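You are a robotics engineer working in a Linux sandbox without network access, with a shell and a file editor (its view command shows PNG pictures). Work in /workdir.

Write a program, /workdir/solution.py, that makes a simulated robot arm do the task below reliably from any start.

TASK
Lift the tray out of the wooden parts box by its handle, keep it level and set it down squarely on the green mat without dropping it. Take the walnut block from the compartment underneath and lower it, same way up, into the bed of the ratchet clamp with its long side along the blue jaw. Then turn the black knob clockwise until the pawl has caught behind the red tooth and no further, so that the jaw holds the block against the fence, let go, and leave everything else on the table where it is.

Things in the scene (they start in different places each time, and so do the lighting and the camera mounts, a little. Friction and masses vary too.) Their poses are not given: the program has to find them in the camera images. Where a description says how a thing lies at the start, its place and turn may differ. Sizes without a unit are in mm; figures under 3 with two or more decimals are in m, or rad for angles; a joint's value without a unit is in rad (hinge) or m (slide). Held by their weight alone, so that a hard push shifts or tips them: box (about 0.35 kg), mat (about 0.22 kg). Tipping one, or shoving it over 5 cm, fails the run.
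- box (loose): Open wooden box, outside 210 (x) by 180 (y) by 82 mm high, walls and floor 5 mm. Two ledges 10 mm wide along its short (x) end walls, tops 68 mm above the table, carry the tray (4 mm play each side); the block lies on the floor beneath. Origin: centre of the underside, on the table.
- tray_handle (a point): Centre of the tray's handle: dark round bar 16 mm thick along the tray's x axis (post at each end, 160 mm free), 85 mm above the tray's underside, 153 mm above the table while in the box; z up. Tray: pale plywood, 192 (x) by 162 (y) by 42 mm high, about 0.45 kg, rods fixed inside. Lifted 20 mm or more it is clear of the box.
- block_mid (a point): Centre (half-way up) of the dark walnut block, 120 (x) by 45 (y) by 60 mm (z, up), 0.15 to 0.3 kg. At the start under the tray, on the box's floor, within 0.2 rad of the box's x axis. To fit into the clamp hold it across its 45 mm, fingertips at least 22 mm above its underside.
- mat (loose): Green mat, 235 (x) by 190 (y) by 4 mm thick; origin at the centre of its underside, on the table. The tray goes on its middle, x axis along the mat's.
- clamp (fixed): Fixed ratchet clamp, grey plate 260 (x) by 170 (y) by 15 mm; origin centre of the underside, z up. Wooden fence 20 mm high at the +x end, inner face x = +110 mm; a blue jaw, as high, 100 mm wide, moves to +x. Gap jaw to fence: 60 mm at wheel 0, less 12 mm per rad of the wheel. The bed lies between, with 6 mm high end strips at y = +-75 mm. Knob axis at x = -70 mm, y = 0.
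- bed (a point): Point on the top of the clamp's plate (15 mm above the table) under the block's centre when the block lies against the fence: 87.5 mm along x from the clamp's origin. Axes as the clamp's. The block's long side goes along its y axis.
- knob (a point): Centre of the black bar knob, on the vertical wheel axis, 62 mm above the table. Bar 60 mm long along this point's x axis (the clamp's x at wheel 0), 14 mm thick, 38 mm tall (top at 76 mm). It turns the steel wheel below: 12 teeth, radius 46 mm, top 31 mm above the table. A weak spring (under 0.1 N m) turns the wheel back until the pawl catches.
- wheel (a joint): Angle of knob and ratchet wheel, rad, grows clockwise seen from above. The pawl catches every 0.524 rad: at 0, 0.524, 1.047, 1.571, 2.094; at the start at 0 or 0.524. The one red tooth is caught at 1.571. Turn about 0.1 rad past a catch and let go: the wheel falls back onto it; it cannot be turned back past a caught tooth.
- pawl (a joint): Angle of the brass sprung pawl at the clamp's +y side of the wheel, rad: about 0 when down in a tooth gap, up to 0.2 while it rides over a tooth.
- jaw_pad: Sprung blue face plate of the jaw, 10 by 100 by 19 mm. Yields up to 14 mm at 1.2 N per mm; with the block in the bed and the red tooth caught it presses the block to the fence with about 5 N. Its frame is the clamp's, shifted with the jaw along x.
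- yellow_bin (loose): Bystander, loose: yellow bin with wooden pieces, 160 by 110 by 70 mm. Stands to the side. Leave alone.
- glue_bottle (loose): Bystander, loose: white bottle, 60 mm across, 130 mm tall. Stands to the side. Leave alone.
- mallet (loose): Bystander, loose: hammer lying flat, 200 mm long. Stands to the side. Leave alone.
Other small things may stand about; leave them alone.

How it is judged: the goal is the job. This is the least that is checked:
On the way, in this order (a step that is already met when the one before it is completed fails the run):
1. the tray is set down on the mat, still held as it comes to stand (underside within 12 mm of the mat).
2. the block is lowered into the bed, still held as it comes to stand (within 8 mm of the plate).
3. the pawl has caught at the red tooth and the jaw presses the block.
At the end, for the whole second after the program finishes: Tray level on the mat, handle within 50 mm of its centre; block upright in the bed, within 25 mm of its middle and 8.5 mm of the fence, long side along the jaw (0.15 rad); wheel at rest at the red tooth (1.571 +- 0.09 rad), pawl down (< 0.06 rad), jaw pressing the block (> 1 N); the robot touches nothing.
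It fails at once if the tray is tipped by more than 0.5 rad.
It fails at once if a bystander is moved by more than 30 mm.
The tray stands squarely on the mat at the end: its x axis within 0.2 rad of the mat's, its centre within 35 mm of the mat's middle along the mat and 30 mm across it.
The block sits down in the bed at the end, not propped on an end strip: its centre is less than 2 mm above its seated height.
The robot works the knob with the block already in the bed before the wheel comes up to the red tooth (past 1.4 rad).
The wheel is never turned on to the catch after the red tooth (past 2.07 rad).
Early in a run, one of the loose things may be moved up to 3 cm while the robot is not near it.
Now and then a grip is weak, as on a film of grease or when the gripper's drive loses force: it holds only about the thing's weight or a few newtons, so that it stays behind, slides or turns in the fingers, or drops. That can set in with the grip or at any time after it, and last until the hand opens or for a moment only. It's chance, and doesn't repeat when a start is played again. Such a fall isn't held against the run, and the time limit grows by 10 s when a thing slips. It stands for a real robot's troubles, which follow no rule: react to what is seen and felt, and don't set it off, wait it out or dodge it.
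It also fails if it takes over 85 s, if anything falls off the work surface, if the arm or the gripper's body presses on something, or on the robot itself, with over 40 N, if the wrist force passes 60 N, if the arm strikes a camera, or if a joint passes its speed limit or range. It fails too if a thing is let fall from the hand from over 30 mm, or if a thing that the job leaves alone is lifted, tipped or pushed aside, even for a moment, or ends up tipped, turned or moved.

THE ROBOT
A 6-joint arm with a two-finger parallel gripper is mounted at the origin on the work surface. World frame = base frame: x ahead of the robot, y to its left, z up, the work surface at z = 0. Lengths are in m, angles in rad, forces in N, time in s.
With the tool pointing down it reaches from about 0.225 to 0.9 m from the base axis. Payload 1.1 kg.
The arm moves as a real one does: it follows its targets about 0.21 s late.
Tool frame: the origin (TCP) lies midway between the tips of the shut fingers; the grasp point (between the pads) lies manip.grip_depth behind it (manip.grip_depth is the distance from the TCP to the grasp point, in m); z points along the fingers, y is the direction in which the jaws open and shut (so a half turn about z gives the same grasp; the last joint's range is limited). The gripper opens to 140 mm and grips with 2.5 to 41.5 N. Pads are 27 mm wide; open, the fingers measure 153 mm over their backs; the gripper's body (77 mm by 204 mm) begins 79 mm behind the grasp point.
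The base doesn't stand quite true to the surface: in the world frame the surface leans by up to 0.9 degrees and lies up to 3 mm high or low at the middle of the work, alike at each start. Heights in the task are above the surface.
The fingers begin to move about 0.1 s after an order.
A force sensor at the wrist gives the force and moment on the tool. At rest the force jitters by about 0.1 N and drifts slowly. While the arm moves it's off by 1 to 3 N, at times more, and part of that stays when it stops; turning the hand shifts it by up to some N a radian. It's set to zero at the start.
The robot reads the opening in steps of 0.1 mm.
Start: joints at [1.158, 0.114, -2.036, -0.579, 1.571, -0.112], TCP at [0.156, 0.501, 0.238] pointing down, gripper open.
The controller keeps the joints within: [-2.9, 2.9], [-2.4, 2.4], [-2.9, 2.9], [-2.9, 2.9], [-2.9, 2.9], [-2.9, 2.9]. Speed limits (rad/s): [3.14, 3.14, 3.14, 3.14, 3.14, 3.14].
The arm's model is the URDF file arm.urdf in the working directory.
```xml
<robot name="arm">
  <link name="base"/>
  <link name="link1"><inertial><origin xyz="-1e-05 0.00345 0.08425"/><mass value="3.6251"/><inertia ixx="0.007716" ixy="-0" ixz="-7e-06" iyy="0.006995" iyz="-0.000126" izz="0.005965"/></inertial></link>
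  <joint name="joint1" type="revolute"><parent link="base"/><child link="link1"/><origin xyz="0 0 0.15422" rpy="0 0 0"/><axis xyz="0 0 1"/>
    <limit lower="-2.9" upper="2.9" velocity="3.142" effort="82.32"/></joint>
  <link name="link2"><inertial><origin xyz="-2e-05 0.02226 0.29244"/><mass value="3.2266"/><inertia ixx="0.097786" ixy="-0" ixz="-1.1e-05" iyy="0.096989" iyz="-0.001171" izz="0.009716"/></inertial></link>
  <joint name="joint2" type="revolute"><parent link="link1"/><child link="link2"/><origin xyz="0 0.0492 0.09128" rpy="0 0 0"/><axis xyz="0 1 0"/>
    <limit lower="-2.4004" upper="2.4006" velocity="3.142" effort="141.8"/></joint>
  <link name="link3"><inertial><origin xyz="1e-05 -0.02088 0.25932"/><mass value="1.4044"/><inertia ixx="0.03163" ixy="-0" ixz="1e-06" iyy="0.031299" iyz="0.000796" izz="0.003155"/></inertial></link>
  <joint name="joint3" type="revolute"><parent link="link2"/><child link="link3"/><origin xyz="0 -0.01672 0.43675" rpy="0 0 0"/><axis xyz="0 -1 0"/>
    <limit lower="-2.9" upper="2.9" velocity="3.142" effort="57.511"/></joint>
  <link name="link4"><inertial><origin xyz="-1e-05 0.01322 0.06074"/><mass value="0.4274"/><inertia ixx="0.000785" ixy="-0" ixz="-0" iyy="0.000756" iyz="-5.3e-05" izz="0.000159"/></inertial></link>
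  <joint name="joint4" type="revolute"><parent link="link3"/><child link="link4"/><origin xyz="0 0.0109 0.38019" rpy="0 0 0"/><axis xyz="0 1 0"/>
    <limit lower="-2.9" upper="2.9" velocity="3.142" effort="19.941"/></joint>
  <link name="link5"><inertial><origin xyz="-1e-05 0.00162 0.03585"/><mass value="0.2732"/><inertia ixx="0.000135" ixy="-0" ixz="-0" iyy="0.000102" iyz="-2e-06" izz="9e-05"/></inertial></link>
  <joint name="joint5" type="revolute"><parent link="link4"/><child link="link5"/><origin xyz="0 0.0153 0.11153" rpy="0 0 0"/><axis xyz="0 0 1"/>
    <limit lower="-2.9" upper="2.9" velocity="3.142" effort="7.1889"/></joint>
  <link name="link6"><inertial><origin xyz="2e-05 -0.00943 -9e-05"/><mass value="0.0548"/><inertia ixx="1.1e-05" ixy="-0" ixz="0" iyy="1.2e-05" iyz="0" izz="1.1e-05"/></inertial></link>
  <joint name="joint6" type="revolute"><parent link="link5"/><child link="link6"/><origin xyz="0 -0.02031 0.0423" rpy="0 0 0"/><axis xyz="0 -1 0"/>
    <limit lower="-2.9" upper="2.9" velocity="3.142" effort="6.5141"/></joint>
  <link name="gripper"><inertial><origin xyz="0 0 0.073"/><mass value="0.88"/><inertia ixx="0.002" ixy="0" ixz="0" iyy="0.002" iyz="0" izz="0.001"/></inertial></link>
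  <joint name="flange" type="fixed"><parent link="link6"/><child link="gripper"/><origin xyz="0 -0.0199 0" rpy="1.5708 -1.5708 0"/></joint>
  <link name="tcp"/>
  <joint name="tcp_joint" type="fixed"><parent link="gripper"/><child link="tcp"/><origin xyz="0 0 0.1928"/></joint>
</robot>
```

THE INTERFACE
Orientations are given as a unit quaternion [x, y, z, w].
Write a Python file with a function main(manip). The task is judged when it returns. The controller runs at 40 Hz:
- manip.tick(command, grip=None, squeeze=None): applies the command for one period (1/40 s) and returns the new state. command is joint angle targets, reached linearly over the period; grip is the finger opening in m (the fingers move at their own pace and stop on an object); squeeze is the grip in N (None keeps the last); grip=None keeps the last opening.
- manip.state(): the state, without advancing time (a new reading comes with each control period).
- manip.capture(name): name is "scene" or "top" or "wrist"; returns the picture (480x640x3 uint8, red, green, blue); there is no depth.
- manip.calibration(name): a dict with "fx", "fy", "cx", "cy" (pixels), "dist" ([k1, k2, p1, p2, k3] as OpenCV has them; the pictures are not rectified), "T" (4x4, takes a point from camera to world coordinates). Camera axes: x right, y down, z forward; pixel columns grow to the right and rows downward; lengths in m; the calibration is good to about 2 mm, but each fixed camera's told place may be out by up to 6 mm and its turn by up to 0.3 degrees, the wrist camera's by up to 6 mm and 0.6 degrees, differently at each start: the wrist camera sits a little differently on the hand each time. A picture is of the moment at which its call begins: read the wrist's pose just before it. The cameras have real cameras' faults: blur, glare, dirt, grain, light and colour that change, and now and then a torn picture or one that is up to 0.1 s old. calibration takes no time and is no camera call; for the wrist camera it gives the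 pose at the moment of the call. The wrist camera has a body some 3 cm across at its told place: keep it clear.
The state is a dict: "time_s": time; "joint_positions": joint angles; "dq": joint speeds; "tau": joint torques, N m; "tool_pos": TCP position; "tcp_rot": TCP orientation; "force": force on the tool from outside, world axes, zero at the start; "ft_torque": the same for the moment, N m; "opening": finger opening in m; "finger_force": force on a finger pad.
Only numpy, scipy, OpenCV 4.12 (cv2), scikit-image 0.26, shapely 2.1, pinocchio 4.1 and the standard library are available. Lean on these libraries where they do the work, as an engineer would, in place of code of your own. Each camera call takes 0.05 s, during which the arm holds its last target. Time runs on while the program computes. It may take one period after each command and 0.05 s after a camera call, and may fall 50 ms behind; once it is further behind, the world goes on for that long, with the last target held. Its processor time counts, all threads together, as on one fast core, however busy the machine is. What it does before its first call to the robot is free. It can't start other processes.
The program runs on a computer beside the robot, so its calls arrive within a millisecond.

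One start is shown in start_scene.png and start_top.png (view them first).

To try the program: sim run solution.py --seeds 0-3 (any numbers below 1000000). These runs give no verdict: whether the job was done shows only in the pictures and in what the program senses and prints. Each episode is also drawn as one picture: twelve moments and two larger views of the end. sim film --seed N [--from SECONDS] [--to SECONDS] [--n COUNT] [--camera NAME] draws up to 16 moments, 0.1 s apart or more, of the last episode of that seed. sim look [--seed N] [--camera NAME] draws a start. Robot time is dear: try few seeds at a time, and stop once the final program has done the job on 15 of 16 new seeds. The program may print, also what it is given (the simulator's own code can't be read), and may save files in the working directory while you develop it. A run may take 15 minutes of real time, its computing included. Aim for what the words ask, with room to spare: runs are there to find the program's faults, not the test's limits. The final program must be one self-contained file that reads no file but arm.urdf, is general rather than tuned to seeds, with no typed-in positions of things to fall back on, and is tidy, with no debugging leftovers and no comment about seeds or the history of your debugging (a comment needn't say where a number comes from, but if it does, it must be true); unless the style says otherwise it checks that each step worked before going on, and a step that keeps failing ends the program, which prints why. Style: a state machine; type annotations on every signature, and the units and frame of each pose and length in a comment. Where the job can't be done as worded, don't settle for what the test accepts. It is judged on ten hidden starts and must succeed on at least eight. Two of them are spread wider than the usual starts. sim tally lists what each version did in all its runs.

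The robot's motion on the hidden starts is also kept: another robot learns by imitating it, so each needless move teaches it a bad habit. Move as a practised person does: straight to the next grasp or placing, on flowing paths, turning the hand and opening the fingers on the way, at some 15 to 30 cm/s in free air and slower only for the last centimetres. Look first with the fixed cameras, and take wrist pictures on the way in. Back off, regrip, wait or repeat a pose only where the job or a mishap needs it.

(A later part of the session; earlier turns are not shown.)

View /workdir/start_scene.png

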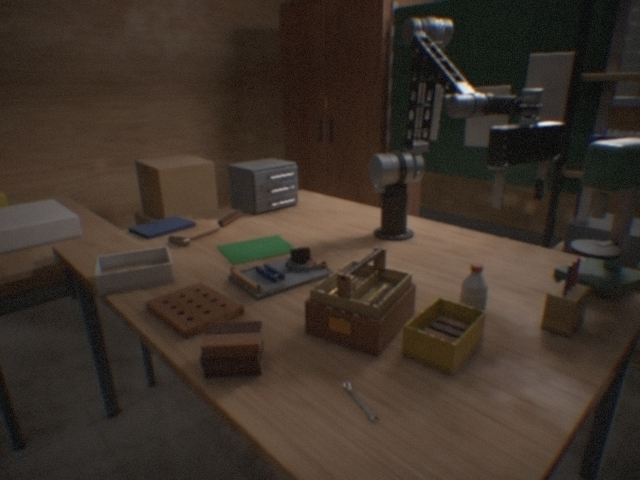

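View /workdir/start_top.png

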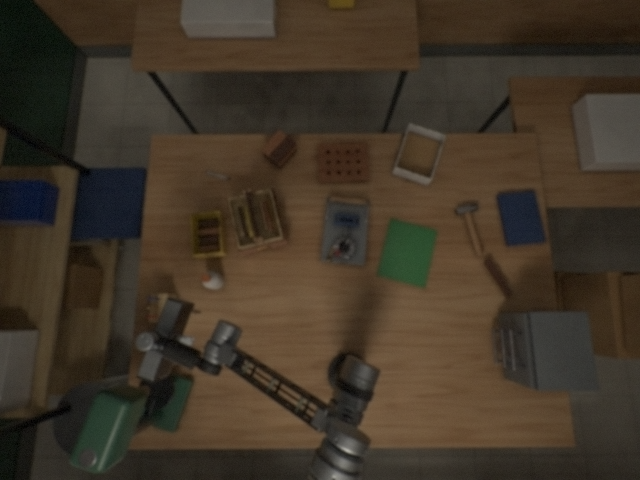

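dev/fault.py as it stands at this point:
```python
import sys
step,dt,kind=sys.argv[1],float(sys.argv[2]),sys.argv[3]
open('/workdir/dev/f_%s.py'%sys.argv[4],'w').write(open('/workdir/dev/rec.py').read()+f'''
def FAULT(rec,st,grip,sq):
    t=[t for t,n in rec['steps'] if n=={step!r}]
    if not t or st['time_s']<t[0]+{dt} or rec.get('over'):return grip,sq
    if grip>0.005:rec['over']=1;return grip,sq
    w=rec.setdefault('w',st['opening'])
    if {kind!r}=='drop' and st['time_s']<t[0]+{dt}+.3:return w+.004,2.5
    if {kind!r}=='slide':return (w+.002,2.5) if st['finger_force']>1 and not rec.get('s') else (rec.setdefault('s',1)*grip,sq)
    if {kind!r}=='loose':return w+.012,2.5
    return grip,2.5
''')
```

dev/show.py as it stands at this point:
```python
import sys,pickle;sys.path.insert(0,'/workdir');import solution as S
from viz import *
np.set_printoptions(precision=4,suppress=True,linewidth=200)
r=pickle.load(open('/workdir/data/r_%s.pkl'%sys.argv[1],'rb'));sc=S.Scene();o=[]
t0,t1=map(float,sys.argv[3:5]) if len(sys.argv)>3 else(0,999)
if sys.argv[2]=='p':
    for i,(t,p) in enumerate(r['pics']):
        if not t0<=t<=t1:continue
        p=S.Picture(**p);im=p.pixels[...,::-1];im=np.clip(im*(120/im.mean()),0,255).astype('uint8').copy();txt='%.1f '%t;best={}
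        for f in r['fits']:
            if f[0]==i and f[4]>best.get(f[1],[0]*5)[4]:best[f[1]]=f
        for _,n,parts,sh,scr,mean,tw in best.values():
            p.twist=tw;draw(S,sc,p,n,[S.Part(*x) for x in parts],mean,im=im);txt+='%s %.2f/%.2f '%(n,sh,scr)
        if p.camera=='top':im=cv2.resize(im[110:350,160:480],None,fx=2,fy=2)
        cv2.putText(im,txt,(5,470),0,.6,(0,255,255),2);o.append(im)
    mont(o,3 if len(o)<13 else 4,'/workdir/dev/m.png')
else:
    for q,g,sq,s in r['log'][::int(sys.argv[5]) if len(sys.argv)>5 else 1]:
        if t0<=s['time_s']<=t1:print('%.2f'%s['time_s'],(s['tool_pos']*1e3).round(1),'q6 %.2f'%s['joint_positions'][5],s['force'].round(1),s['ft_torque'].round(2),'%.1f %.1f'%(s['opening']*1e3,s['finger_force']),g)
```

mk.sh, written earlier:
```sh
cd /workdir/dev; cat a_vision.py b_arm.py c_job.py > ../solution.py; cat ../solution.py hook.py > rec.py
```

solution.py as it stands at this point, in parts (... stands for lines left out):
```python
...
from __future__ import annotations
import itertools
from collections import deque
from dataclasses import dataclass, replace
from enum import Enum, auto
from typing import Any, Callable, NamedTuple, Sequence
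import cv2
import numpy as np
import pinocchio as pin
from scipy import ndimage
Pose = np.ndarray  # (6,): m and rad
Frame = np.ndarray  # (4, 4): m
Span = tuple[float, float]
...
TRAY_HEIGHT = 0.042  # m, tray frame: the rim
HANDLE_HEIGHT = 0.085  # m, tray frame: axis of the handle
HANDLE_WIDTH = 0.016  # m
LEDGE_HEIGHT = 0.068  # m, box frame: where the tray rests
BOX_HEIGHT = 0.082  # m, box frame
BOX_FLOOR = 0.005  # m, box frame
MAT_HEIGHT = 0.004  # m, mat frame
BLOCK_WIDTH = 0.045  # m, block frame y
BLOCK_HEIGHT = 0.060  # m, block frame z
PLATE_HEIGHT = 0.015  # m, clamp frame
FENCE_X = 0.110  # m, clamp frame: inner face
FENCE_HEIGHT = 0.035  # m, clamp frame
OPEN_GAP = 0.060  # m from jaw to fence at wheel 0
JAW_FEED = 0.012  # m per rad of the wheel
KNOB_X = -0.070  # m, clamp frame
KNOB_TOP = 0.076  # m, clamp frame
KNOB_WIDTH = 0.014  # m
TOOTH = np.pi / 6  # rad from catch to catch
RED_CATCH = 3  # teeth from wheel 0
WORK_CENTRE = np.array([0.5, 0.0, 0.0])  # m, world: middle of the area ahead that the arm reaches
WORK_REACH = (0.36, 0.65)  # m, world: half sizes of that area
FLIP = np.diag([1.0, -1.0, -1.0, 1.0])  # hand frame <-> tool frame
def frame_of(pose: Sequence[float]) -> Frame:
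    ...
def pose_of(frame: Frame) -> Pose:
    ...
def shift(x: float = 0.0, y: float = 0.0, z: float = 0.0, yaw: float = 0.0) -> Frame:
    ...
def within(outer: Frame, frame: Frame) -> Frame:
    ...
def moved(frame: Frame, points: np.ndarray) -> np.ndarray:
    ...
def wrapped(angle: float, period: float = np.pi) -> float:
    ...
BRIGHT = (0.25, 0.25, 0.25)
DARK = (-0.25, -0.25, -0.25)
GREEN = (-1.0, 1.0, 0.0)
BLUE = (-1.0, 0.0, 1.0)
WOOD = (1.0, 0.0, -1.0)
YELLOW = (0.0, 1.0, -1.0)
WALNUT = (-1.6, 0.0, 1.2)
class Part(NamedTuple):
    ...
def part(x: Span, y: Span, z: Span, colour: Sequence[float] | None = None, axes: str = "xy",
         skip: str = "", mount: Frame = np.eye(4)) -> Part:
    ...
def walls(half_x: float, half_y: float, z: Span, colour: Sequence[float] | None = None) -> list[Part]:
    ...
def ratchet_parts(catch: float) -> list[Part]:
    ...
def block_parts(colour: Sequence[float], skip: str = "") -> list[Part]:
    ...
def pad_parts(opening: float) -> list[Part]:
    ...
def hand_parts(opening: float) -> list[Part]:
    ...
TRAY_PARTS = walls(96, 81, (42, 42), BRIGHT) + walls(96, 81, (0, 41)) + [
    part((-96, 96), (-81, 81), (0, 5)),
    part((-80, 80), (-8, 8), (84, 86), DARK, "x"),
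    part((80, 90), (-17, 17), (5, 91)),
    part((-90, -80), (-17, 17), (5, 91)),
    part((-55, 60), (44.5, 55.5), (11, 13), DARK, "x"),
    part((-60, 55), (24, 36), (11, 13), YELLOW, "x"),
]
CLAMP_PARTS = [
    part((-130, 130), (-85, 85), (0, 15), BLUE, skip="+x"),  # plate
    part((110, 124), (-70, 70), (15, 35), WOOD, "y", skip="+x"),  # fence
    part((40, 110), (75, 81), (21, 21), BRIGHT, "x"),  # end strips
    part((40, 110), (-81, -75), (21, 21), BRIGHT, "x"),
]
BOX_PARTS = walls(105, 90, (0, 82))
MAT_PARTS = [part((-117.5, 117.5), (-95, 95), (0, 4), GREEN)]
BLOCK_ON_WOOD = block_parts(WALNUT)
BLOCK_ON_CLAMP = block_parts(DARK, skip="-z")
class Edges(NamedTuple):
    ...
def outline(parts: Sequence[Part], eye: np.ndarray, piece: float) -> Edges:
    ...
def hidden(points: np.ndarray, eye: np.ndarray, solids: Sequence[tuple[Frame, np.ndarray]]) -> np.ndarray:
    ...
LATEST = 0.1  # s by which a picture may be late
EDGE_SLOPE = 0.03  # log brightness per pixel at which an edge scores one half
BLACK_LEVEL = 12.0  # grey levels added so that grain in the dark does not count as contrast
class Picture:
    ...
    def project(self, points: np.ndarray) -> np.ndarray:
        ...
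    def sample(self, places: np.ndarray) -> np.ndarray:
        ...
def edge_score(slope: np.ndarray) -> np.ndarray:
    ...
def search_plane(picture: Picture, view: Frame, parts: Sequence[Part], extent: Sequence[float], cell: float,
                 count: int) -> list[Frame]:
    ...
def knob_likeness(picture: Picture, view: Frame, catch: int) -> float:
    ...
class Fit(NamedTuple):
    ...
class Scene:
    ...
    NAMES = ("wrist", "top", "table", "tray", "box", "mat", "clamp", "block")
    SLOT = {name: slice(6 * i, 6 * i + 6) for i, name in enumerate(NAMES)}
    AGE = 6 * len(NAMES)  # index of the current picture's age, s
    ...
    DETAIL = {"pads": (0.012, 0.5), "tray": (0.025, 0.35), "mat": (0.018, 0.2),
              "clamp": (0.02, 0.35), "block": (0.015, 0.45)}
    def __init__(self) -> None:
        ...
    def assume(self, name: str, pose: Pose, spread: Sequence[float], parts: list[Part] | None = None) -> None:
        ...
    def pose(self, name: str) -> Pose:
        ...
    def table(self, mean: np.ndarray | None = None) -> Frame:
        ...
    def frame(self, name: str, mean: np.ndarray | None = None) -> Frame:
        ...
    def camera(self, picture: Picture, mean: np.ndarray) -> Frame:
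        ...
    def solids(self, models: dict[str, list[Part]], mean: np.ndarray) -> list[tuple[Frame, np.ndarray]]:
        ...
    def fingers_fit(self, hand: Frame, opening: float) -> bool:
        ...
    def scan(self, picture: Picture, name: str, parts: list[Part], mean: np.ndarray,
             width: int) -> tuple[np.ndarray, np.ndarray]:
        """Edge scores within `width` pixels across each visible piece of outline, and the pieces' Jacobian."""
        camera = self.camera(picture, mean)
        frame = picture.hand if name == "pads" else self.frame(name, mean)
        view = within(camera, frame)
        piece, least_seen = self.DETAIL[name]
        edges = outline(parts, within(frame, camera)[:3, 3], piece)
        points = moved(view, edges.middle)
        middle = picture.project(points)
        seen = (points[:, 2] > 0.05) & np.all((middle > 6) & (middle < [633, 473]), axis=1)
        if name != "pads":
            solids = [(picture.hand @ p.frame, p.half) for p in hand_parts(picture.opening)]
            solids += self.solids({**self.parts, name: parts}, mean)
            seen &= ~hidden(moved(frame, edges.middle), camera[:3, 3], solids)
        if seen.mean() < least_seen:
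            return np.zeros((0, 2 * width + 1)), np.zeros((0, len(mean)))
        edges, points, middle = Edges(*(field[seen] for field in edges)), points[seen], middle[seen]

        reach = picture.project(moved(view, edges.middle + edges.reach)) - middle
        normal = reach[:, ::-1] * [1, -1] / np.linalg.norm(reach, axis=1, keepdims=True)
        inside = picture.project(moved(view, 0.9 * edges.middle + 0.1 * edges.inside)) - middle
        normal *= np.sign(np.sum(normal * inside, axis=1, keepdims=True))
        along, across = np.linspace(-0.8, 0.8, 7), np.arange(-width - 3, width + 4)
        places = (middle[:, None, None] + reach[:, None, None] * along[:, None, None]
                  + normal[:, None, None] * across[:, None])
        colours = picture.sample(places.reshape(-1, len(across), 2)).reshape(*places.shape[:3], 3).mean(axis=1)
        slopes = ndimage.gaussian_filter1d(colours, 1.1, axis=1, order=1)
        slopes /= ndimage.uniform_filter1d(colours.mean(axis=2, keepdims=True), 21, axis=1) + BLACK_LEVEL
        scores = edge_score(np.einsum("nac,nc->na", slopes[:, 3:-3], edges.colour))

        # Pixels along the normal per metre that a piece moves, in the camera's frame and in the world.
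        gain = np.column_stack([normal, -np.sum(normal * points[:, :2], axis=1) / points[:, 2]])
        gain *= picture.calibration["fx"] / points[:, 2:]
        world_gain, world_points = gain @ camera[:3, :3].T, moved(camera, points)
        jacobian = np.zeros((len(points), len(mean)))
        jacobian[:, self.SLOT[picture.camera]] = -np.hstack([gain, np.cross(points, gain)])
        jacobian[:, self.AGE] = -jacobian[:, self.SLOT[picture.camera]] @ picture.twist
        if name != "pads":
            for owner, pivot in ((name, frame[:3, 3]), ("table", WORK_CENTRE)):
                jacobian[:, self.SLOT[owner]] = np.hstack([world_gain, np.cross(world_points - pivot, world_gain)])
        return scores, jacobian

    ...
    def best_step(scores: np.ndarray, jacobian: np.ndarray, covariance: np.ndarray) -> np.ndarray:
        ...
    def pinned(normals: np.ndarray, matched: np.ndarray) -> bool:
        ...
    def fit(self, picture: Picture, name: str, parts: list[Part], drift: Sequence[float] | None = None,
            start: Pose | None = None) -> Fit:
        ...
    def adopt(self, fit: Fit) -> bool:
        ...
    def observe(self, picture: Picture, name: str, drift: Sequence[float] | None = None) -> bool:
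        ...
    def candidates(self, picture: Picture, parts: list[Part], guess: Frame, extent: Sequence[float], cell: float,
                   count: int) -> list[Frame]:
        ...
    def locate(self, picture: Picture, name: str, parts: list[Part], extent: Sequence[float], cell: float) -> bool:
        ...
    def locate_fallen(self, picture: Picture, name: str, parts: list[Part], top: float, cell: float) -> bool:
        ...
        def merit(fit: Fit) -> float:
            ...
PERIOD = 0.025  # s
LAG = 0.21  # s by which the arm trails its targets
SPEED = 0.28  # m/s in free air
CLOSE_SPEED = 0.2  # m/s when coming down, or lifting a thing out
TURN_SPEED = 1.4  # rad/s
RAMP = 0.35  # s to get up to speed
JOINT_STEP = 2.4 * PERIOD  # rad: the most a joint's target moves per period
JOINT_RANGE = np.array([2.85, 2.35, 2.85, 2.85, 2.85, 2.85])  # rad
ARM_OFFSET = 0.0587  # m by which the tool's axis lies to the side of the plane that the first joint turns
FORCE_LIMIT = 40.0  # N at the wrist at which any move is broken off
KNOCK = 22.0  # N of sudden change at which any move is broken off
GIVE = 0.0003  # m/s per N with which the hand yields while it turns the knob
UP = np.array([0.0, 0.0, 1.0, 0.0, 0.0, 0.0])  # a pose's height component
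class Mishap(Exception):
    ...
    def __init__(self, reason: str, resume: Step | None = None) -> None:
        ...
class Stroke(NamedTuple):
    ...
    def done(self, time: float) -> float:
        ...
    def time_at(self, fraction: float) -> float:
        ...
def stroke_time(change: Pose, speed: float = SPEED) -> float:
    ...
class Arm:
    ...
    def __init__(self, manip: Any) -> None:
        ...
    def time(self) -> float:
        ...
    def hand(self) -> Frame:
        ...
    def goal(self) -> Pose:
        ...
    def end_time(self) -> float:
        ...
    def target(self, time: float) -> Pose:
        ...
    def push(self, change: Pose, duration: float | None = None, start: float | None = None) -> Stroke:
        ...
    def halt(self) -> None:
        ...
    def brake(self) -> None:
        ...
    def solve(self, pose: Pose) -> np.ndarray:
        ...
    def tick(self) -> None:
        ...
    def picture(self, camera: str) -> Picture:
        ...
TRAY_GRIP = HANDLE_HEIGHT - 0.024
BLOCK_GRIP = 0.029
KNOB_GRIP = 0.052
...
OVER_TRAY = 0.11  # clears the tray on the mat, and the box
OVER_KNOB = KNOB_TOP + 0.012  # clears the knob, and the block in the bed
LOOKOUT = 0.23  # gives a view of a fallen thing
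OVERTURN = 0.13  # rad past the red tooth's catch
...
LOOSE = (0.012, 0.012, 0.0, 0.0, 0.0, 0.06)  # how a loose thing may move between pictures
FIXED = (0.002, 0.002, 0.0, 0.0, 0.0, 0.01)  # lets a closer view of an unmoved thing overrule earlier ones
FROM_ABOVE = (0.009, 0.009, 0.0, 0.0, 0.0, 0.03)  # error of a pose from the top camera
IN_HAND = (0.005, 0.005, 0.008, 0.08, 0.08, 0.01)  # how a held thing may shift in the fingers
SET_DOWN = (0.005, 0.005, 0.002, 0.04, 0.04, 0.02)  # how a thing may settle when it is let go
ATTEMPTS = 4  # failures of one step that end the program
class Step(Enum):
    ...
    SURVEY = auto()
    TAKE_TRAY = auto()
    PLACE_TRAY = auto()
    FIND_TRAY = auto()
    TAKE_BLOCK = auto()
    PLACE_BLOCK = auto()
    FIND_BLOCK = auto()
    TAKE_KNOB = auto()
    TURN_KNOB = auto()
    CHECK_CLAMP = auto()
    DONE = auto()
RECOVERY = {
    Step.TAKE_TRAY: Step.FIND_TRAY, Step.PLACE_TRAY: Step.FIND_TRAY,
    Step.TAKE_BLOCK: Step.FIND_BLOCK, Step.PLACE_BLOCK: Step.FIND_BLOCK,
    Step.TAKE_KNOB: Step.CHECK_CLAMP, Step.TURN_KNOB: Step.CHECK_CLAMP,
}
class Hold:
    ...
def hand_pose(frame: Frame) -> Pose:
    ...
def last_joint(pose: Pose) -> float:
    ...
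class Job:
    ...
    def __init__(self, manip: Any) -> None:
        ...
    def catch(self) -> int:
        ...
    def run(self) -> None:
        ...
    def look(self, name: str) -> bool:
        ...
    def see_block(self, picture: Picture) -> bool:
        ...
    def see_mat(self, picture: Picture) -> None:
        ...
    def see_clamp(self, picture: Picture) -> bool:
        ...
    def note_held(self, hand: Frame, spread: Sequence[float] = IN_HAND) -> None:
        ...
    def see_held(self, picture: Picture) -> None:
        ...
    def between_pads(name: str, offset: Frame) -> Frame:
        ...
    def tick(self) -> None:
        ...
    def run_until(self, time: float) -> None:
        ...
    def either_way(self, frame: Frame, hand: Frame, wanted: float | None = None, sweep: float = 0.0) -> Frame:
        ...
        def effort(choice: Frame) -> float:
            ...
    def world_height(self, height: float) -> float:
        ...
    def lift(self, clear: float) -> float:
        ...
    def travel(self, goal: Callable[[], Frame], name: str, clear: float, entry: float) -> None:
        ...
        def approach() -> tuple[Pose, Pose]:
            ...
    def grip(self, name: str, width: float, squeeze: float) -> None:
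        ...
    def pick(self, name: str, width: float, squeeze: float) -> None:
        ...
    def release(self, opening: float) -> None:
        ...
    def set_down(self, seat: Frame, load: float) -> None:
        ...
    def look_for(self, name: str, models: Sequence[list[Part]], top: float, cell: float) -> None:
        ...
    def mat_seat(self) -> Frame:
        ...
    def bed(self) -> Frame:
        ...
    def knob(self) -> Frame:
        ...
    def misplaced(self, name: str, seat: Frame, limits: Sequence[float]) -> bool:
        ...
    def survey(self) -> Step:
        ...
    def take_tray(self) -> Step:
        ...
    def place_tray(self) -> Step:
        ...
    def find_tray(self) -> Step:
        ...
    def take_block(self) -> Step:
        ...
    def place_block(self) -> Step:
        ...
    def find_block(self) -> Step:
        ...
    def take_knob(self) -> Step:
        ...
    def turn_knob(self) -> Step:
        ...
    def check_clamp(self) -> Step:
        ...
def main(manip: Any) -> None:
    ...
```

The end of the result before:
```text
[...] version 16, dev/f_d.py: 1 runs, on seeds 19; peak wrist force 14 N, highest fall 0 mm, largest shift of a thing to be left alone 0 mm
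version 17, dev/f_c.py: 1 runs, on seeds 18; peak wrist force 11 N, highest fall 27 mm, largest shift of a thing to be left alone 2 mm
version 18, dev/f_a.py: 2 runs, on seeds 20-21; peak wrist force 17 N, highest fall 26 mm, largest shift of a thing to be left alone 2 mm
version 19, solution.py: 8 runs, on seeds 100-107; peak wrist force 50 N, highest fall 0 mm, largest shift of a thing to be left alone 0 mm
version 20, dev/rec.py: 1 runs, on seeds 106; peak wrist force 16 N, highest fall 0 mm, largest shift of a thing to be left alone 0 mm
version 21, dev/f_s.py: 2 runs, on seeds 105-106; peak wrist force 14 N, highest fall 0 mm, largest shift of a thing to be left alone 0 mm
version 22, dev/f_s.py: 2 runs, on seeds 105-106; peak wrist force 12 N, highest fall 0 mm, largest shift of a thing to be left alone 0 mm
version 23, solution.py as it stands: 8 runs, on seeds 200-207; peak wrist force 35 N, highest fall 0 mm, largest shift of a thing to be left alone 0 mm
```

```bash
cd /workdir/dev; sh mk.sh; python fault.py place_block 0.3 drop a; cd ..; sim run dev/f_a.py --seeds 207; cat dev/t8.py
```

```text
seed 207: ran (25.67 s, 1.93 s of it while the program computed)
  peaks (forces smoothed over 0.04 s; joint_speed as a share of its limit): {'wrist_N': 35.11, 'joint_speed': 0.46}
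  printed:
      seat tray [ 0.9 -0.1  0.2] {0: 0, 1: 0} held  0.93[  0   2 -15  -5] 0.91[  0   1 -13  -9] 0.93[  0   1 -12 -10]
      placed tray [ 14.   1.   1.  -1.  27. -11.]
    13.1 s, PLACE_BLOCK: the block slipped out of the fingers
    21.9 s, PLACE_BLOCK: the block met something 16 mm above its place
    22.2 s, PLACE_BLOCK: the hand ran into something
    24.2 s, PLACE_BLOCK: the block met something 19 mm above its place
    Stopped: PLACE_BLOCK failed 4 times.
      ff  5.28:40 8.93:0 12.22:21 12.25:40 12.65:3 17.38:28 21.88:37
      gaps [(14.2, 1.32)]
    REC 21229517 wrist [ 3.5  4.6  3.   0.7  6.2 -1.2] table [  2.4 -11.1  -9.5]
seed 207 drawn, picture: /workdir/pics/film_71_207.png
1 run
import sys,pickle,glob;sys.path.insert(0,'/workdir');import solution as S
from viz import *
np.set_printoptions(precision=0,suppress=True,linewidth=200);o=[];pads=[]
for f in sorted(glob.glob('../data/r_*')):
    r=pickle.load(open(f,'rb'))
    if not r['fits']:continue
    x=r['fits'][0];pads.append((round(x[3],2),)+tuple(round(max(y[3] for y in r['fits'] if y[0]==1 and y[1]==n),2) for n in('tray','clamp')))
    if x[3]<.8:o.append(draw(S,S.Scene(),S.Picture(**r['pics'][0][1]),'pads',[S.Part(*y) for y in x[2]],x[5],f[-12:-4]))
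    for i,(t,p) in enumerate(r['pics']):
        fs=[x for x in r['fits'] if x[0]==i]
        if len(fs)>30:
            p=S.Picture(**p);n=fs[0][1];sc=S.Scene();sc.mean=fs[0][5].copy();sc.covariance*=.05;sc.mean[sc.SLOT[n]]=S.pose_of(p.hand)
            ok=any(sc.locate_fallen(p,n,m,*((.042,.003) if n=='tray' else(.06,.002))) for m in([S.TRAY_PARTS] if n=='tray' else[S.BLOCK_ON_WOOD,S.BLOCK_ON_CLAMP]))
            print(f,i,n,ok,sc.pose(n)*1e3)
            if '19679663' in f and i==6:o.append(draw(S,sc,p,n,S.TRAY_PARTS,sc.mean))
print(pads);mont(o,3,'m.png')
```

```bash
cd /workdir; python dev/show.py 21229517 p 10 23; python - <<E
import pickle,numpy as np,sys
sys.path.insert(0,'/workdir');import solution as S
np.set_printoptions(precision=0,suppress=True,linewidth=200)
r=pickle.load(open('data/r_21229517.pkl','rb'))
for i,(t,p) in enumerate(r['pics']):
    fs=[f for f in r['fits'] if f[0]==i and f[1]=='block']
    for f in fs[-4:]: print(i,round(t,2),round(f[3],2),round(f[4],1),f[5][42:49]*1e3)
for q,g,s,st in r['log']:
    if 17.2<st['time_s']<22.5 and round(st['time_s']*40)%8==0 or 12.2<st['time_s']<12.5: print(round(st['time_s'],2),round(st['opening']*1e3,1),np.array(st['force']),np.array(st['tool_pos'])*1e3)
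E
```

View /workdir/dev/m.png

```text
10 10.6 0.47 9.5 [ 501. -263.    5.    0.    0. -403.    0.]
10 10.6 0.32 7.5 [ 506. -285.    5.    0.    0. -380.    0.]
10 10.6 0.28 5.2 [ 485. -276.    5.    0.    0. -404.   -0.]
11 11.0 0.67 19.5 [ 500. -267.    5.    0.    0. -395.    0.]
11 11.0 0.6 15.2 [ 473. -256.    5.    0.    0. -396.    0.]
11 11.0 0.43 12.2 [ 527. -279.    5.    0.    0. -397.    0.]
12 11.28 0.65 20.5 [ 500. -263.    5.    0.    0. -387.   13.]
12 11.28 0.49 12.4 [ 473. -252.    5.    0.    0. -424.    0.]
12 11.28 0.29 5.2 [ 472. -275.    5.    0.    0. -392.    0.]
13 14.3 0.59 17.8 [ 503. -261.   10.  -11. -100. 2757.    0.]
13 14.3 0.76 22.9 [ 496. -276.   13. -251.   13. -411.    0.]
13 14.3 0.74 22.4 [ 496. -276.   13. -256.   17. -411.    0.]
13 14.3 0.57 17.0 [ 497. -261.    9.    0.    0. -383.    0.]
14 16.2 0.63 18.2 [ 497. -275.   13. -252.   10. -398.    6.]
14 16.2 0.41 12.0 [ 524. -287.   15. -250.   16. -396.   13.]
14 16.2 0.56 14.2 [ 469. -264.   11. -251.   11. -395.    5.]
15 16.48 0.67 19.1 [ 496. -275.   11. -255.    9. -388.   -0.]
15 16.48 0.51 13.4 [ 470. -263.   11. -251.    5. -400.    0.]
15 16.48 0.0 0.0 [ 452. -302.   20. -252.   10. -128.    0.]
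16 20.27 0.85 17.0 [  560.   215.   124.   -13.   -60. -1348.     0.]
17 20.68 0.85 17.3 [  573.   310.   124.    15.   -67. -1524.     0.]
18 20.98 0.85 17.1 [  572.   323.   108.    13.   -68. -1552.     0.]
19 21.85 0.92 16.0 [  562.   318.    35.   -37.   -52. -1544.     0.]
20 23.02 0.96 16.8 [  563.   319.   104.   -26.   -51. -1549.     0.]
21 23.32 0.96 16.6 [  563.   320.   115.   -13.   -60. -1546.     0.]
22 24.23 0.88 14.8 [  562.   317.    34.   -60.   -50. -1546.     0.]
12.22 44.9 [-4. -2.  2.] [ 499. -261.   40.]
12.25 44.8 [-3.  0.  2.] [ 499. -261.   40.]
12.28 44.8 [-2. -1.  2.] [ 500. -261.   40.]
12.3 44.8 [-3. -0.  3.] [ 500. -261.   40.]
12.32 44.8 [-3.  0.  3.] [ 500. -261.   40.]
12.35 44.8 [-4.  0.  3.] [ 500. -261.   40.]
12.38 44.8 [-3.  0.  3.] [ 500. -261.   40.]
12.4 44.8 [-4.  0.  4.] [ 500. -261.   40.]
12.43 44.8 [-4.  0.  4.] [ 500. -261.   40.]
12.45 44.8 [-4.  0.  4.] [ 500. -261.   40.]
12.47 44.8 [-3.  0.  4.] [ 500. -261.   40.]
17.4 49.7 [-4.  1.  3.] [ 497. -267.   45.]
17.6 49.7 [-4.  1.  5.] [ 497. -267.   45.]
17.8 49.7 [-1. -0. -4.] [ 495. -267.   48.]
18.0 49.7 [-2. -0. -2.] [ 495. -267.   75.]
18.2 49.7 [-3.  1. -1.] [ 496. -267.  113.]
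18.4 49.7 [-1. -0. -3.] [ 497. -263.  147.]
18.6 49.7 [-2.  0. -1.] [ 502. -231.  158.]
18.8 49.7 [-2. -1. -3.] [ 509. -178.  159.]
19.0 49.7 [-2.  1. -2.] [ 516. -123.  159.]
19.2 49.7 [-1. -1. -4.] [522. -68. 158.]
19.4 49.7 [-3. -1. -3.] [530. -12. 159.]
19.6 49.7 [-2.  0. -1.] [537.  43. 159.]
19.8 49.7 [-2.  1. -2.] [544.  98. 159.]
20.0 49.7 [-2.  3. -3.] [552. 154. 159.]
20.2 49.7 [-2.  0. -2.] [559. 209. 159.]
20.4 49.7 [-1.  0. -4.] [566. 262. 159.]
20.6 49.7 [-2.  1. -2.] [571. 306. 159.]
20.8 49.7 [-4.  1. -3.] [572. 319. 152.]
21.0 49.7 [-3.  1. -3.] [567. 325. 131.]
21.2 49.7 [-1. -0. -2.] [563. 326. 101.]
21.4 49.7 [-3.  0. -2.] [561. 321.  79.]
21.6 49.7 [-3.  1. -3.] [562. 320.  73.]
21.8 49.7 [-6.  1.  4.] [562. 320.  66.]
22.0 49.1 [-4.  2.  5.] [564. 321.  64.]
22.2 49.1 [-4.  2.  4.] [564. 321.  65.]
22.4 49.1 [-5.  1.  4.] [564. 321.  65.]
```

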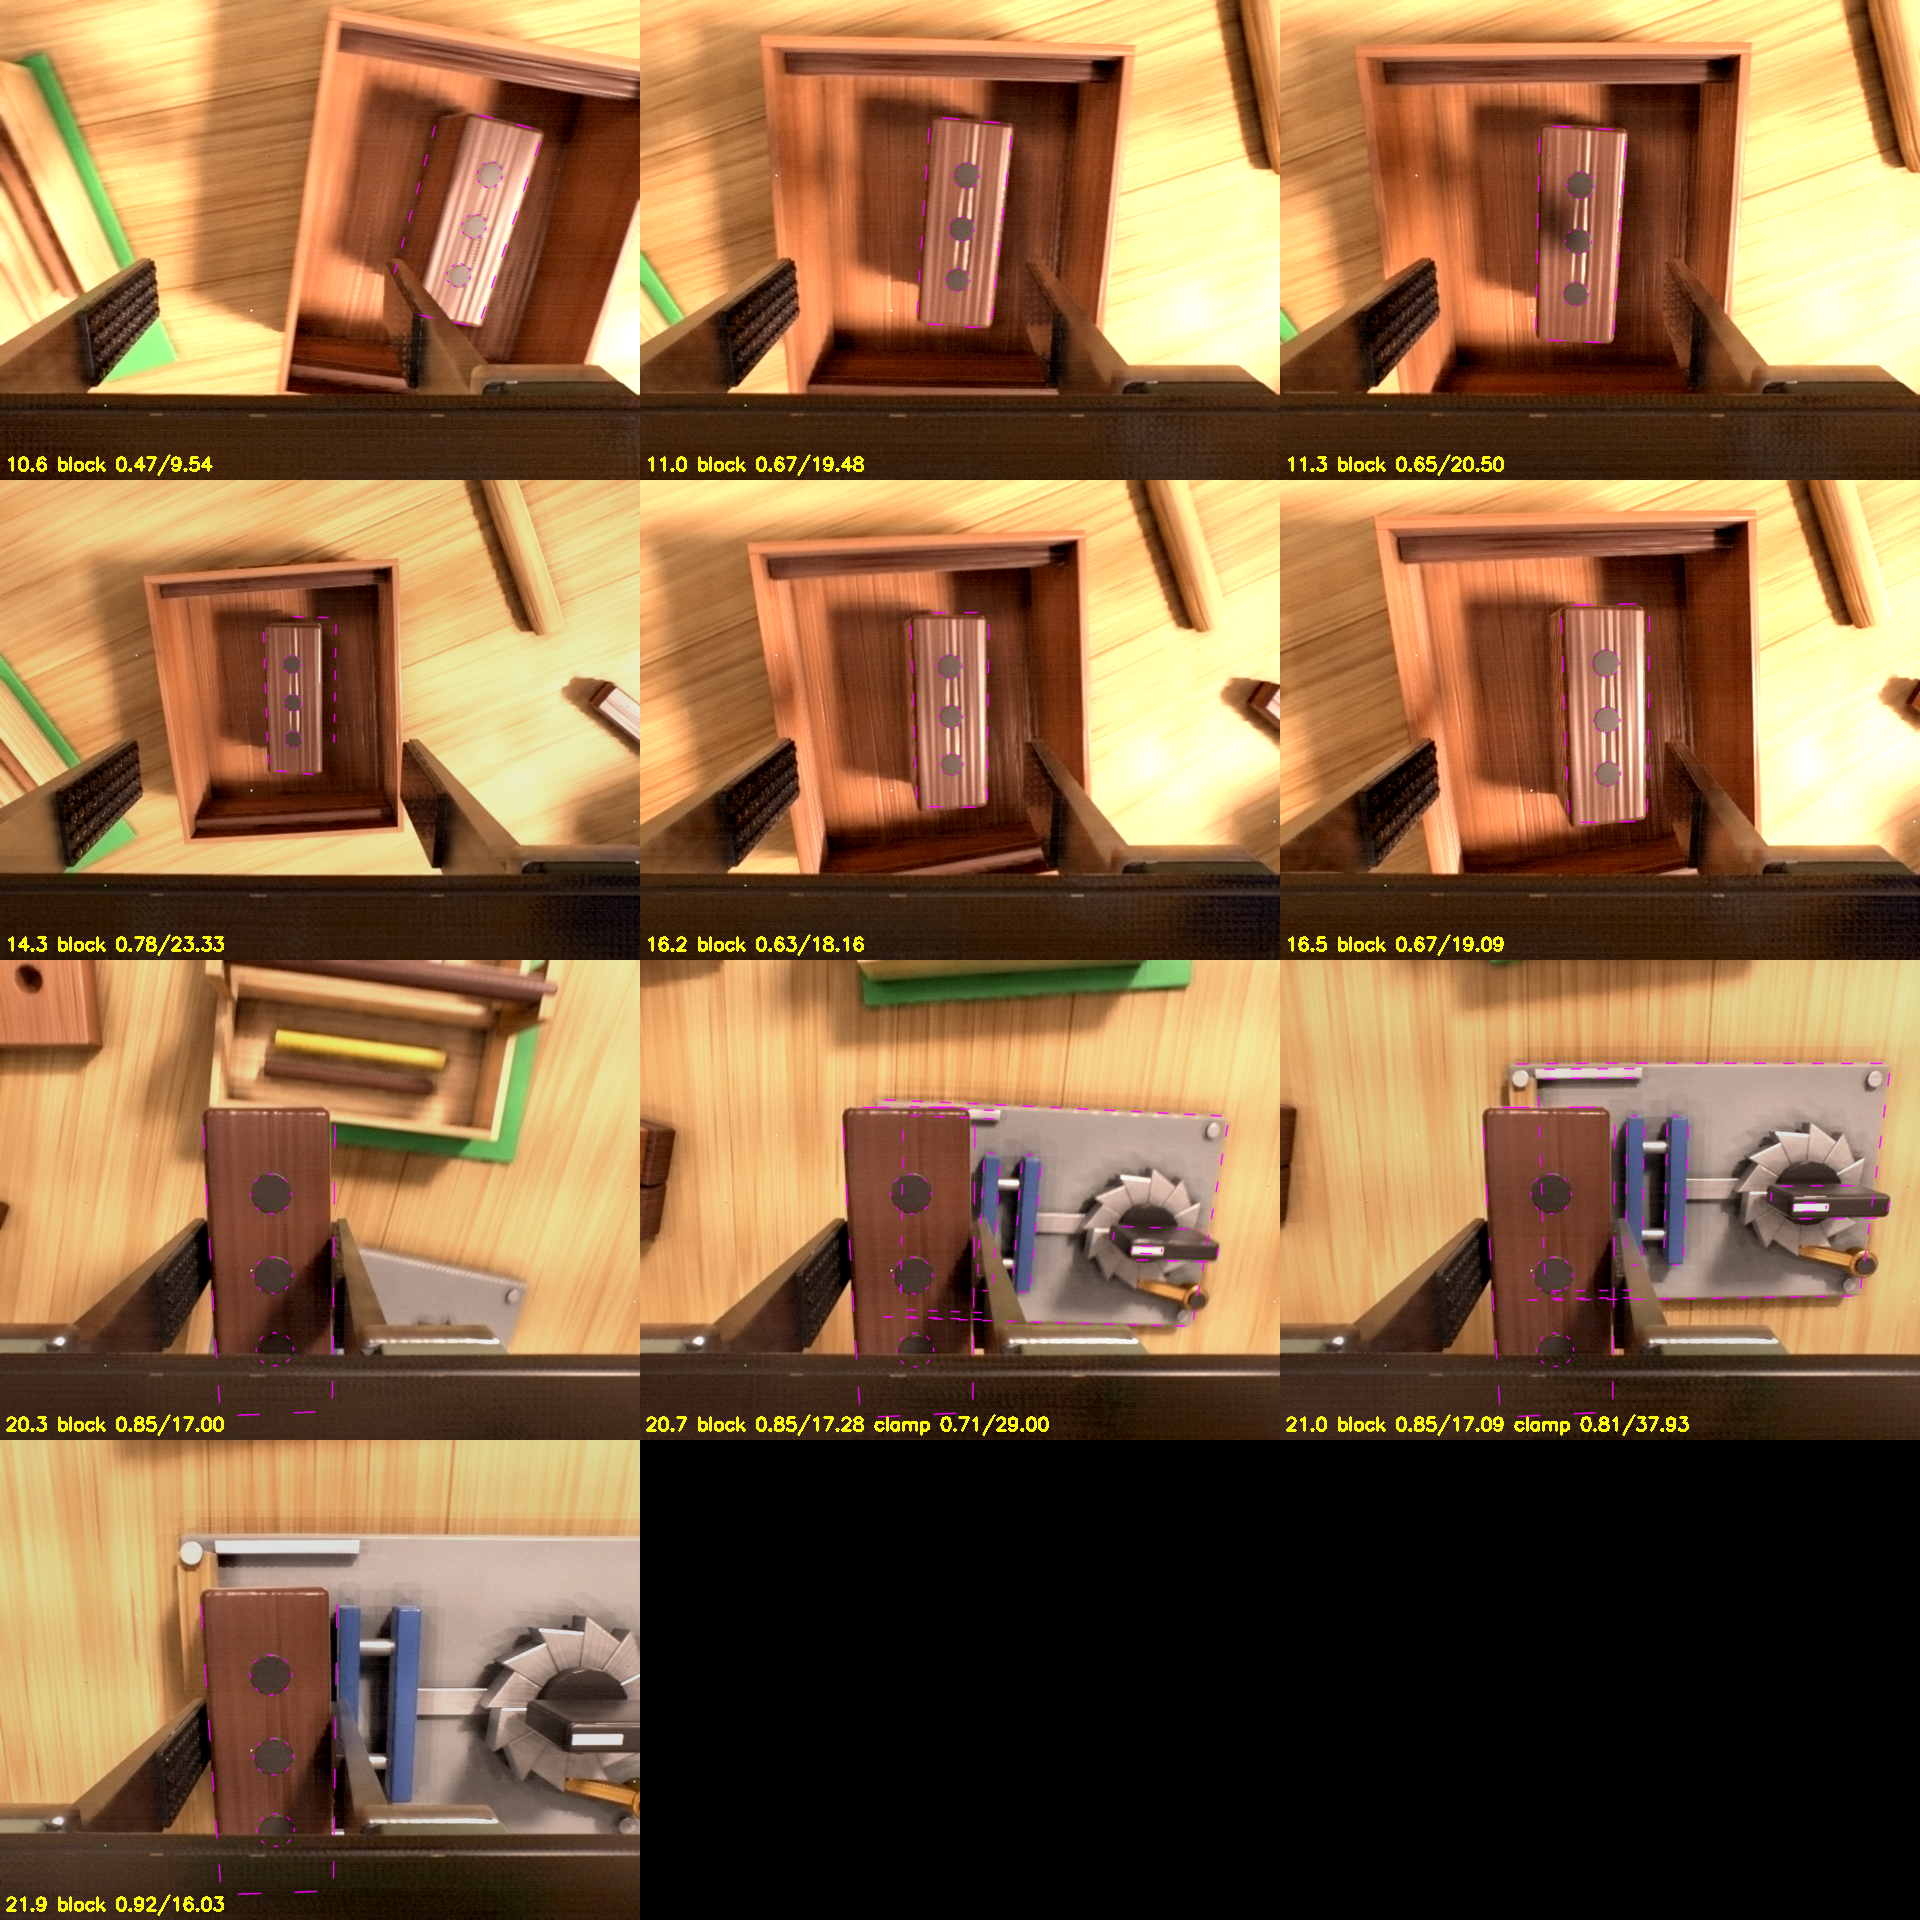

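```bash
cd /workdir; python dev/show.py 21229517 l 21.6 22.6 1; cat > dev/t10.py <<'E'
import sys,pickle,glob,types,numpy as np;sys.path.insert(0,'/workdir')
src=open('/workdir/solution.py').read()
def load(s,n):
    m=types.ModuleType(n);sys.modules[n]=m;exec(s,m.__dict__);return m
old='''        slopes /= ndimage.uniform_filter1d(colours.mean(axis=2, keepdims=True), 21, axis=1) + BLACK_LEVEL
        scores = edge_score(np.einsum("nac,nc->na", slopes[:, 3:-3], edges.colour))
'''
assert old in src
def var(w):return src.replace(old,f'''        levels = [ndimage.uniform_filter1d(colours.mean(axis=2, keepdims=True), 21, axis=1), ndimage.uniform_filter1d(colours, {w}, axis=1)]
        scores = edge_score(np.max([np.einsum("nac,nc->na", (slopes/(l+BLACK_LEVEL))[:, 3:-3], edges.colour) for l in levels],axis=0))
''')
V=[load(src,'a'),load(var(21),'b'),load(var(7),'c')]
np.set_printoptions(precision=2,suppress=True,linewidth=200)
R={}
for f in sorted(glob.glob('/workdir/data/r_*')):
    r=pickle.load(open(f,'rb'))
    for i,(t,p) in enumerate(r['pics']):
      for n in('block','tray','clamp','mat'):
        fs=[x for x in r['fits'] if x[0]==i and x[1]==n]
        if not fs or len(fs)>8:continue
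        x=max(fs,key=lambda x:x[4])
        if x[3]<.4 or len(x[5])!=49:continue
        row=[]
        for S in V:
            try:pic=S.Picture(**{**p,'twist':x[6]})
            except Exception:break
            sc=S.Scene();sc.mean=x[5].copy();sc.covariance*=0;sc.assume(n,sc.pose(n),[.004,.004,0,0,0,.03])
            ft=sc.fit(pic,n,[S.Part(*y) for y in x[2]]);row.append((ft.share,ft.mean[sc.SLOT[n]][:2]))
        if row:R.setdefault((n,p['camera'],str(x[2][0][2])),[]).append([a for a,b in row]+[1e3*np.linalg.norm(b-row[0][1]) for a,b in row[1:]])
for k,v in R.items():print(k,len(v));print(np.percentile(v,[0,5,25,50,95,100],axis=0).T)
E
python dev/t10.py
```

```text
21.60 [561.8 320.3  73.1] q6 1.98 [-2.8  1.2 -3. ] [-0.    0.08  0.04] 49.7 36.3 0.0
21.62 [561.8 320.2  72.2] q6 1.98 [-2.9  0.8 -3. ] [0.01 0.08 0.04] 49.7 36.3 0.0
21.65 [561.8 320.1  71.2] q6 1.98 [-2.7  0.9 -2.3] [0.01 0.07 0.05] 49.7 36.3 0.0
21.68 [561.7 320.   70.2] q6 1.98 [-2.9  0.8 -2. ] [0.01 0.07 0.04] 49.7 36.3 0.0
21.70 [561.7 320.   69.1] q6 1.98 [-3.2  0.4 -2.1] [0.02 0.08 0.04] 49.7 36.3 0.0
21.73 [561.7 319.9  68. ] q6 1.98 [-3.4  0.8 -2.5] [-0.    0.09  0.05] 49.7 36.3 0.0
21.75 [561.6 319.8  67. ] q6 1.98 [-3.2  0.9 -1.2] [-0.01  0.13  0.04] 49.7 36.5 0.0
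21.77 [561.7 319.9  66.2] q6 1.98 [-5.8  1.   3. ] [-0.12  0.55 -0.08] 49.7 36.1 0.0
21.80 [562.  320.1  65.5] q6 1.98 [-5.6  1.3  4.2] [-0.11  0.56 -0.07] 49.7 36.4 0.0
21.88 [563.2 320.8  64.3] q6 1.98 [-9.3  2.4 11.4] [-0.04  1.03 -0.15] 49.2 37.4 0.0
21.90 [563.5 321.   64.1] q6 1.98 [-15.4  -0.7  21.5] [-0.74  2.03 -0.12] 49.1 38.1 0.0
21.93 [563.8 321.1  64.2] q6 1.98 [-13.   -0.2  19.8] [-0.66  1.78 -0.11] 49.1 38.0 0.0
21.95 [563.9 321.1  64.2] q6 1.98 [-10.1   0.9  14.2] [-0.46  1.22 -0.07] 49.1 37.8 0.0
21.98 [563.8 321.   64.3] q6 1.98 [-6.1  2.   7.3] [-0.1   0.42  0.02] 49.1 37.6 0.0
22.00 [563.8 320.9  64.5] q6 1.98 [-3.9  2.2  4.6] [-0.01  0.04  0.05] 49.1 37.5 0.0
22.02 [563.8 320.8  64.6] q6 1.98 [-3.6  1.8  3.8] [-0.06  0.04  0.06] 49.1 37.5 0.0
22.05 [563.8 320.8  64.6] q6 1.98 [-3.3  1.7  4. ] [-0.06  0.06  0.03] 49.1 37.5 0.0
22.07 [563.8 320.8  64.6] q6 1.98 [-3.6  1.9  3.8] [-0.08  0.06  0.04] 49.1 37.5 0.0
22.10 [563.8 320.8  64.6] q6 1.98 [-3.8  1.9  3.9] [-0.11  0.13  0.03] 49.1 37.4 0.0
22.12 [563.8 320.8  64.6] q6 1.98 [-3.9  1.7  4. ] [-0.12  0.14  0.02] 49.1 37.4 0.0
22.15 [563.8 320.8  64.6] q6 1.98 [-3.8  1.9  3.7] [-0.12  0.14  0.02] 49.1 37.4 0.0
22.18 [563.9 320.8  64.6] q6 1.98 [-4.3  1.6  3.9] [-0.15  0.23 -0.  ] 49.1 37.3 0.0
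22.20 [563.9 320.8  64.6] q6 1.98 [-4.4  1.6  3.9] [-0.19  0.29 -0.02] 49.1 37.3 0.0
22.23 [563.9 320.8  64.6] q6 1.98 [-4.4  1.3  3.8] [-0.2   0.31 -0.03] 49.1 37.3 0.0
22.25 [563.9 320.8  64.6] q6 1.98 [-4.7  1.3  3.9] [-0.22  0.35 -0.03] 49.1 37.3 0.0
22.27 [563.9 320.8  64.6] q6 1.98 [-5.1  1.3  3.8] [-0.23  0.37 -0.04] 49.1 37.2 0.0
22.30 [563.9 320.8  64.6] q6 1.98 [-4.9  1.4  3.6] [-0.26  0.39 -0.05] 49.1 37.2 0.0
22.32 [563.9 320.8  64.6] q6 1.98 [-4.9  1.2  3.5] [-0.25  0.42 -0.06] 49.1 37.2 0.0
22.35 [563.9 320.9  64.6] q6 1.98 [-5.   1.   3.7] [-0.29  0.41 -0.04] 49.1 37.2 0.0
22.38 [563.9 320.9  64.6] q6 1.98 [-4.9  1.   3.4] [-0.29  0.39 -0.05] 49.1 37.2 0.0
22.40 [563.9 320.9  64.6] q6 1.98 [-4.8  1.   3.7] [-0.31  0.38 -0.05] 49.1 37.2 0.0
22.43 [563.9 320.9  64.6] q6 1.98 [-4.7  1.   3.4] [-0.31  0.36 -0.04] 49.1 37.2 0.0
22.45 [563.9 320.8  64.7] q6 1.98 [-3.3  0.6  2.1] [-0.27  0.11  0.02] 49.1 37.3 0.0
22.48 [563.8 320.7  64.9] q6 1.98 [-2.1 -0.   0.4] [-0.2  -0.06  0.03] 49.1 37.2 0.0
22.50 [563.3 320.6  65.3] q6 1.98 [-1.7  0.3 -1.2] [-0.07 -0.    0.03] 49.1 37.0 0.0
22.52 [562.7 320.4  65.8] q6 1.98 [-2.2  0.6 -3.6] [0.02 0.08 0.04] 49.1 36.9 0.0
22.55 [562.  320.2  66.7] q6 1.98 [-2.4  1.  -4.3] [0.02 0.13 0.05] 49.1 36.9 0.0
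22.57 [561.6 320.   68.2] q6 1.98 [-2.5 -0.4 -4. ] [-0.02  0.11  0.03] 49.1 36.9 0.0
22.60 [561.4 319.9  70.4] q6 1.98 [-3.2  0.4 -4.2] [0.   0.13 0.04] 49.1 36.9 0.0
('tray', 'top', '(0.25, 0.25, 0.25)') 28
[[0.58 0.64 0.75 0.79 0.89 0.9 ]
 [0.58 0.64 0.75 0.79 0.88 0.9 ]
 [0.62 0.64 0.75 0.79 0.88 0.93]
 [0.01 0.01 0.02 0.04 0.34 0.41]
 [0.   0.03 0.07 0.12 0.48 0.58]]
('clamp', 'top', '(-1.0, 0.0, 1.0)') 28
[[0.65 0.68 0.74 0.77 0.86 0.91]
 [0.62 0.68 0.73 0.77 0.87 0.91]
 [0.65 0.68 0.74 0.78 0.87 0.91]
 [0.05 0.07 0.21 0.33 0.88 0.91]
 [0.04 0.15 0.27 0.43 0.97 1.15]]
('mat', 'top', '(-1.0, 1.0, 0.0)') 64
[[0.5  0.68 1.   1.   1.   1.  ]
 [0.52 0.74 1.   1.   1.   1.  ]
 [0.5  0.73 1.   1.   1.   1.  ]
 [0.   0.   0.   0.03 0.18 0.21]
 [0.04 0.11 0.23 0.33 0.93 1.48]]
('tray', 'wrist', '(0.25, 0.25, 0.25)') 214
[[0.39 0.69 0.81 0.88 0.96 1.  ]
 [0.39 0.7  0.82 0.88 0.96 1.  ]
 [0.38 0.67 0.81 0.88 0.95 1.  ]
 [0.   0.   0.01 0.02 0.16 1.18]
 [0.01 0.02 0.04 0.08 0.34 3.79]]
('clamp', 'wrist', '(-1.0, 0.0, 1.0)') 180
[[0.   0.4  0.61 0.7  0.83 0.89]
 [0.   0.45 0.64 0.71 0.84 0.89]
 [0.   0.44 0.65 0.72 0.85 0.89]
 [0.   0.03 0.12 0.23 1.   9.5 ]
 [0.   0.03 0.17 0.28 1.83 9.54]]
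('mat', 'wrist', '(-1.0, 1.0, 0.0)') 59
[[ 0.24  0.32  0.51  0.61  0.83  0.89]
 [ 0.33  0.43  0.57  0.68  0.89  0.97]
 [ 0.38  0.43  0.57  0.68  0.86  0.94]
 [ 0.    0.01  0.06  0.22 14.54 18.04]
 [ 0.01  0.04  0.17  0.38 14.52 18.03]]
('block', 'top', '(-0.25, -0.25, -0.25)') 1
[[0.64 0.64 0.64 0.64 0.64 0.64]
 [0.64 0.64 0.64 0.64 0.64 0.64]
 [0.64 0.64 0.64 0.64 0.64 0.64]
 [0.   0.   0.   0.   0.   0.  ]
 [0.17 0.17 0.17 0.17 0.17 0.17]]
('block', 'wrist', '(-0.25, -0.25, -0.25)') 144
[[0.   0.65 0.91 0.96 1.   1.  ]
 [0.   0.56 0.85 0.94 1.   1.  ]
 [0.   0.56 0.84 0.91 1.   1.  ]
 [0.   0.01 0.06 0.13 0.41 1.68]
 [0.   0.01 0.09 0.15 0.46 2.15]]
('block', 'wrist', '(-1.0, 0.0, 1.0)') 9
[[0.   0.   0.   0.   0.82 0.85]
 [0.   0.   0.   0.   0.91 0.97]
 [0.   0.   0.   0.   0.9  0.94]
 [0.   0.   0.   0.   3.03 4.74]
 [0.   0.   0.   0.   2.42 3.55]]
('block', 'wrist', '(-1.6, 0.0, 1.2)') 68
[[0.41 0.51 0.67 0.74 0.93 1.  ]
 [0.43 0.57 0.74 0.85 0.98 1.  ]
 [0.33 0.58 0.74 0.81 0.97 1.  ]
 [0.02 0.04 0.12 0.26 1.25 5.21]
 [0.02 0.05 0.2  0.44 1.36 5.08]]
```

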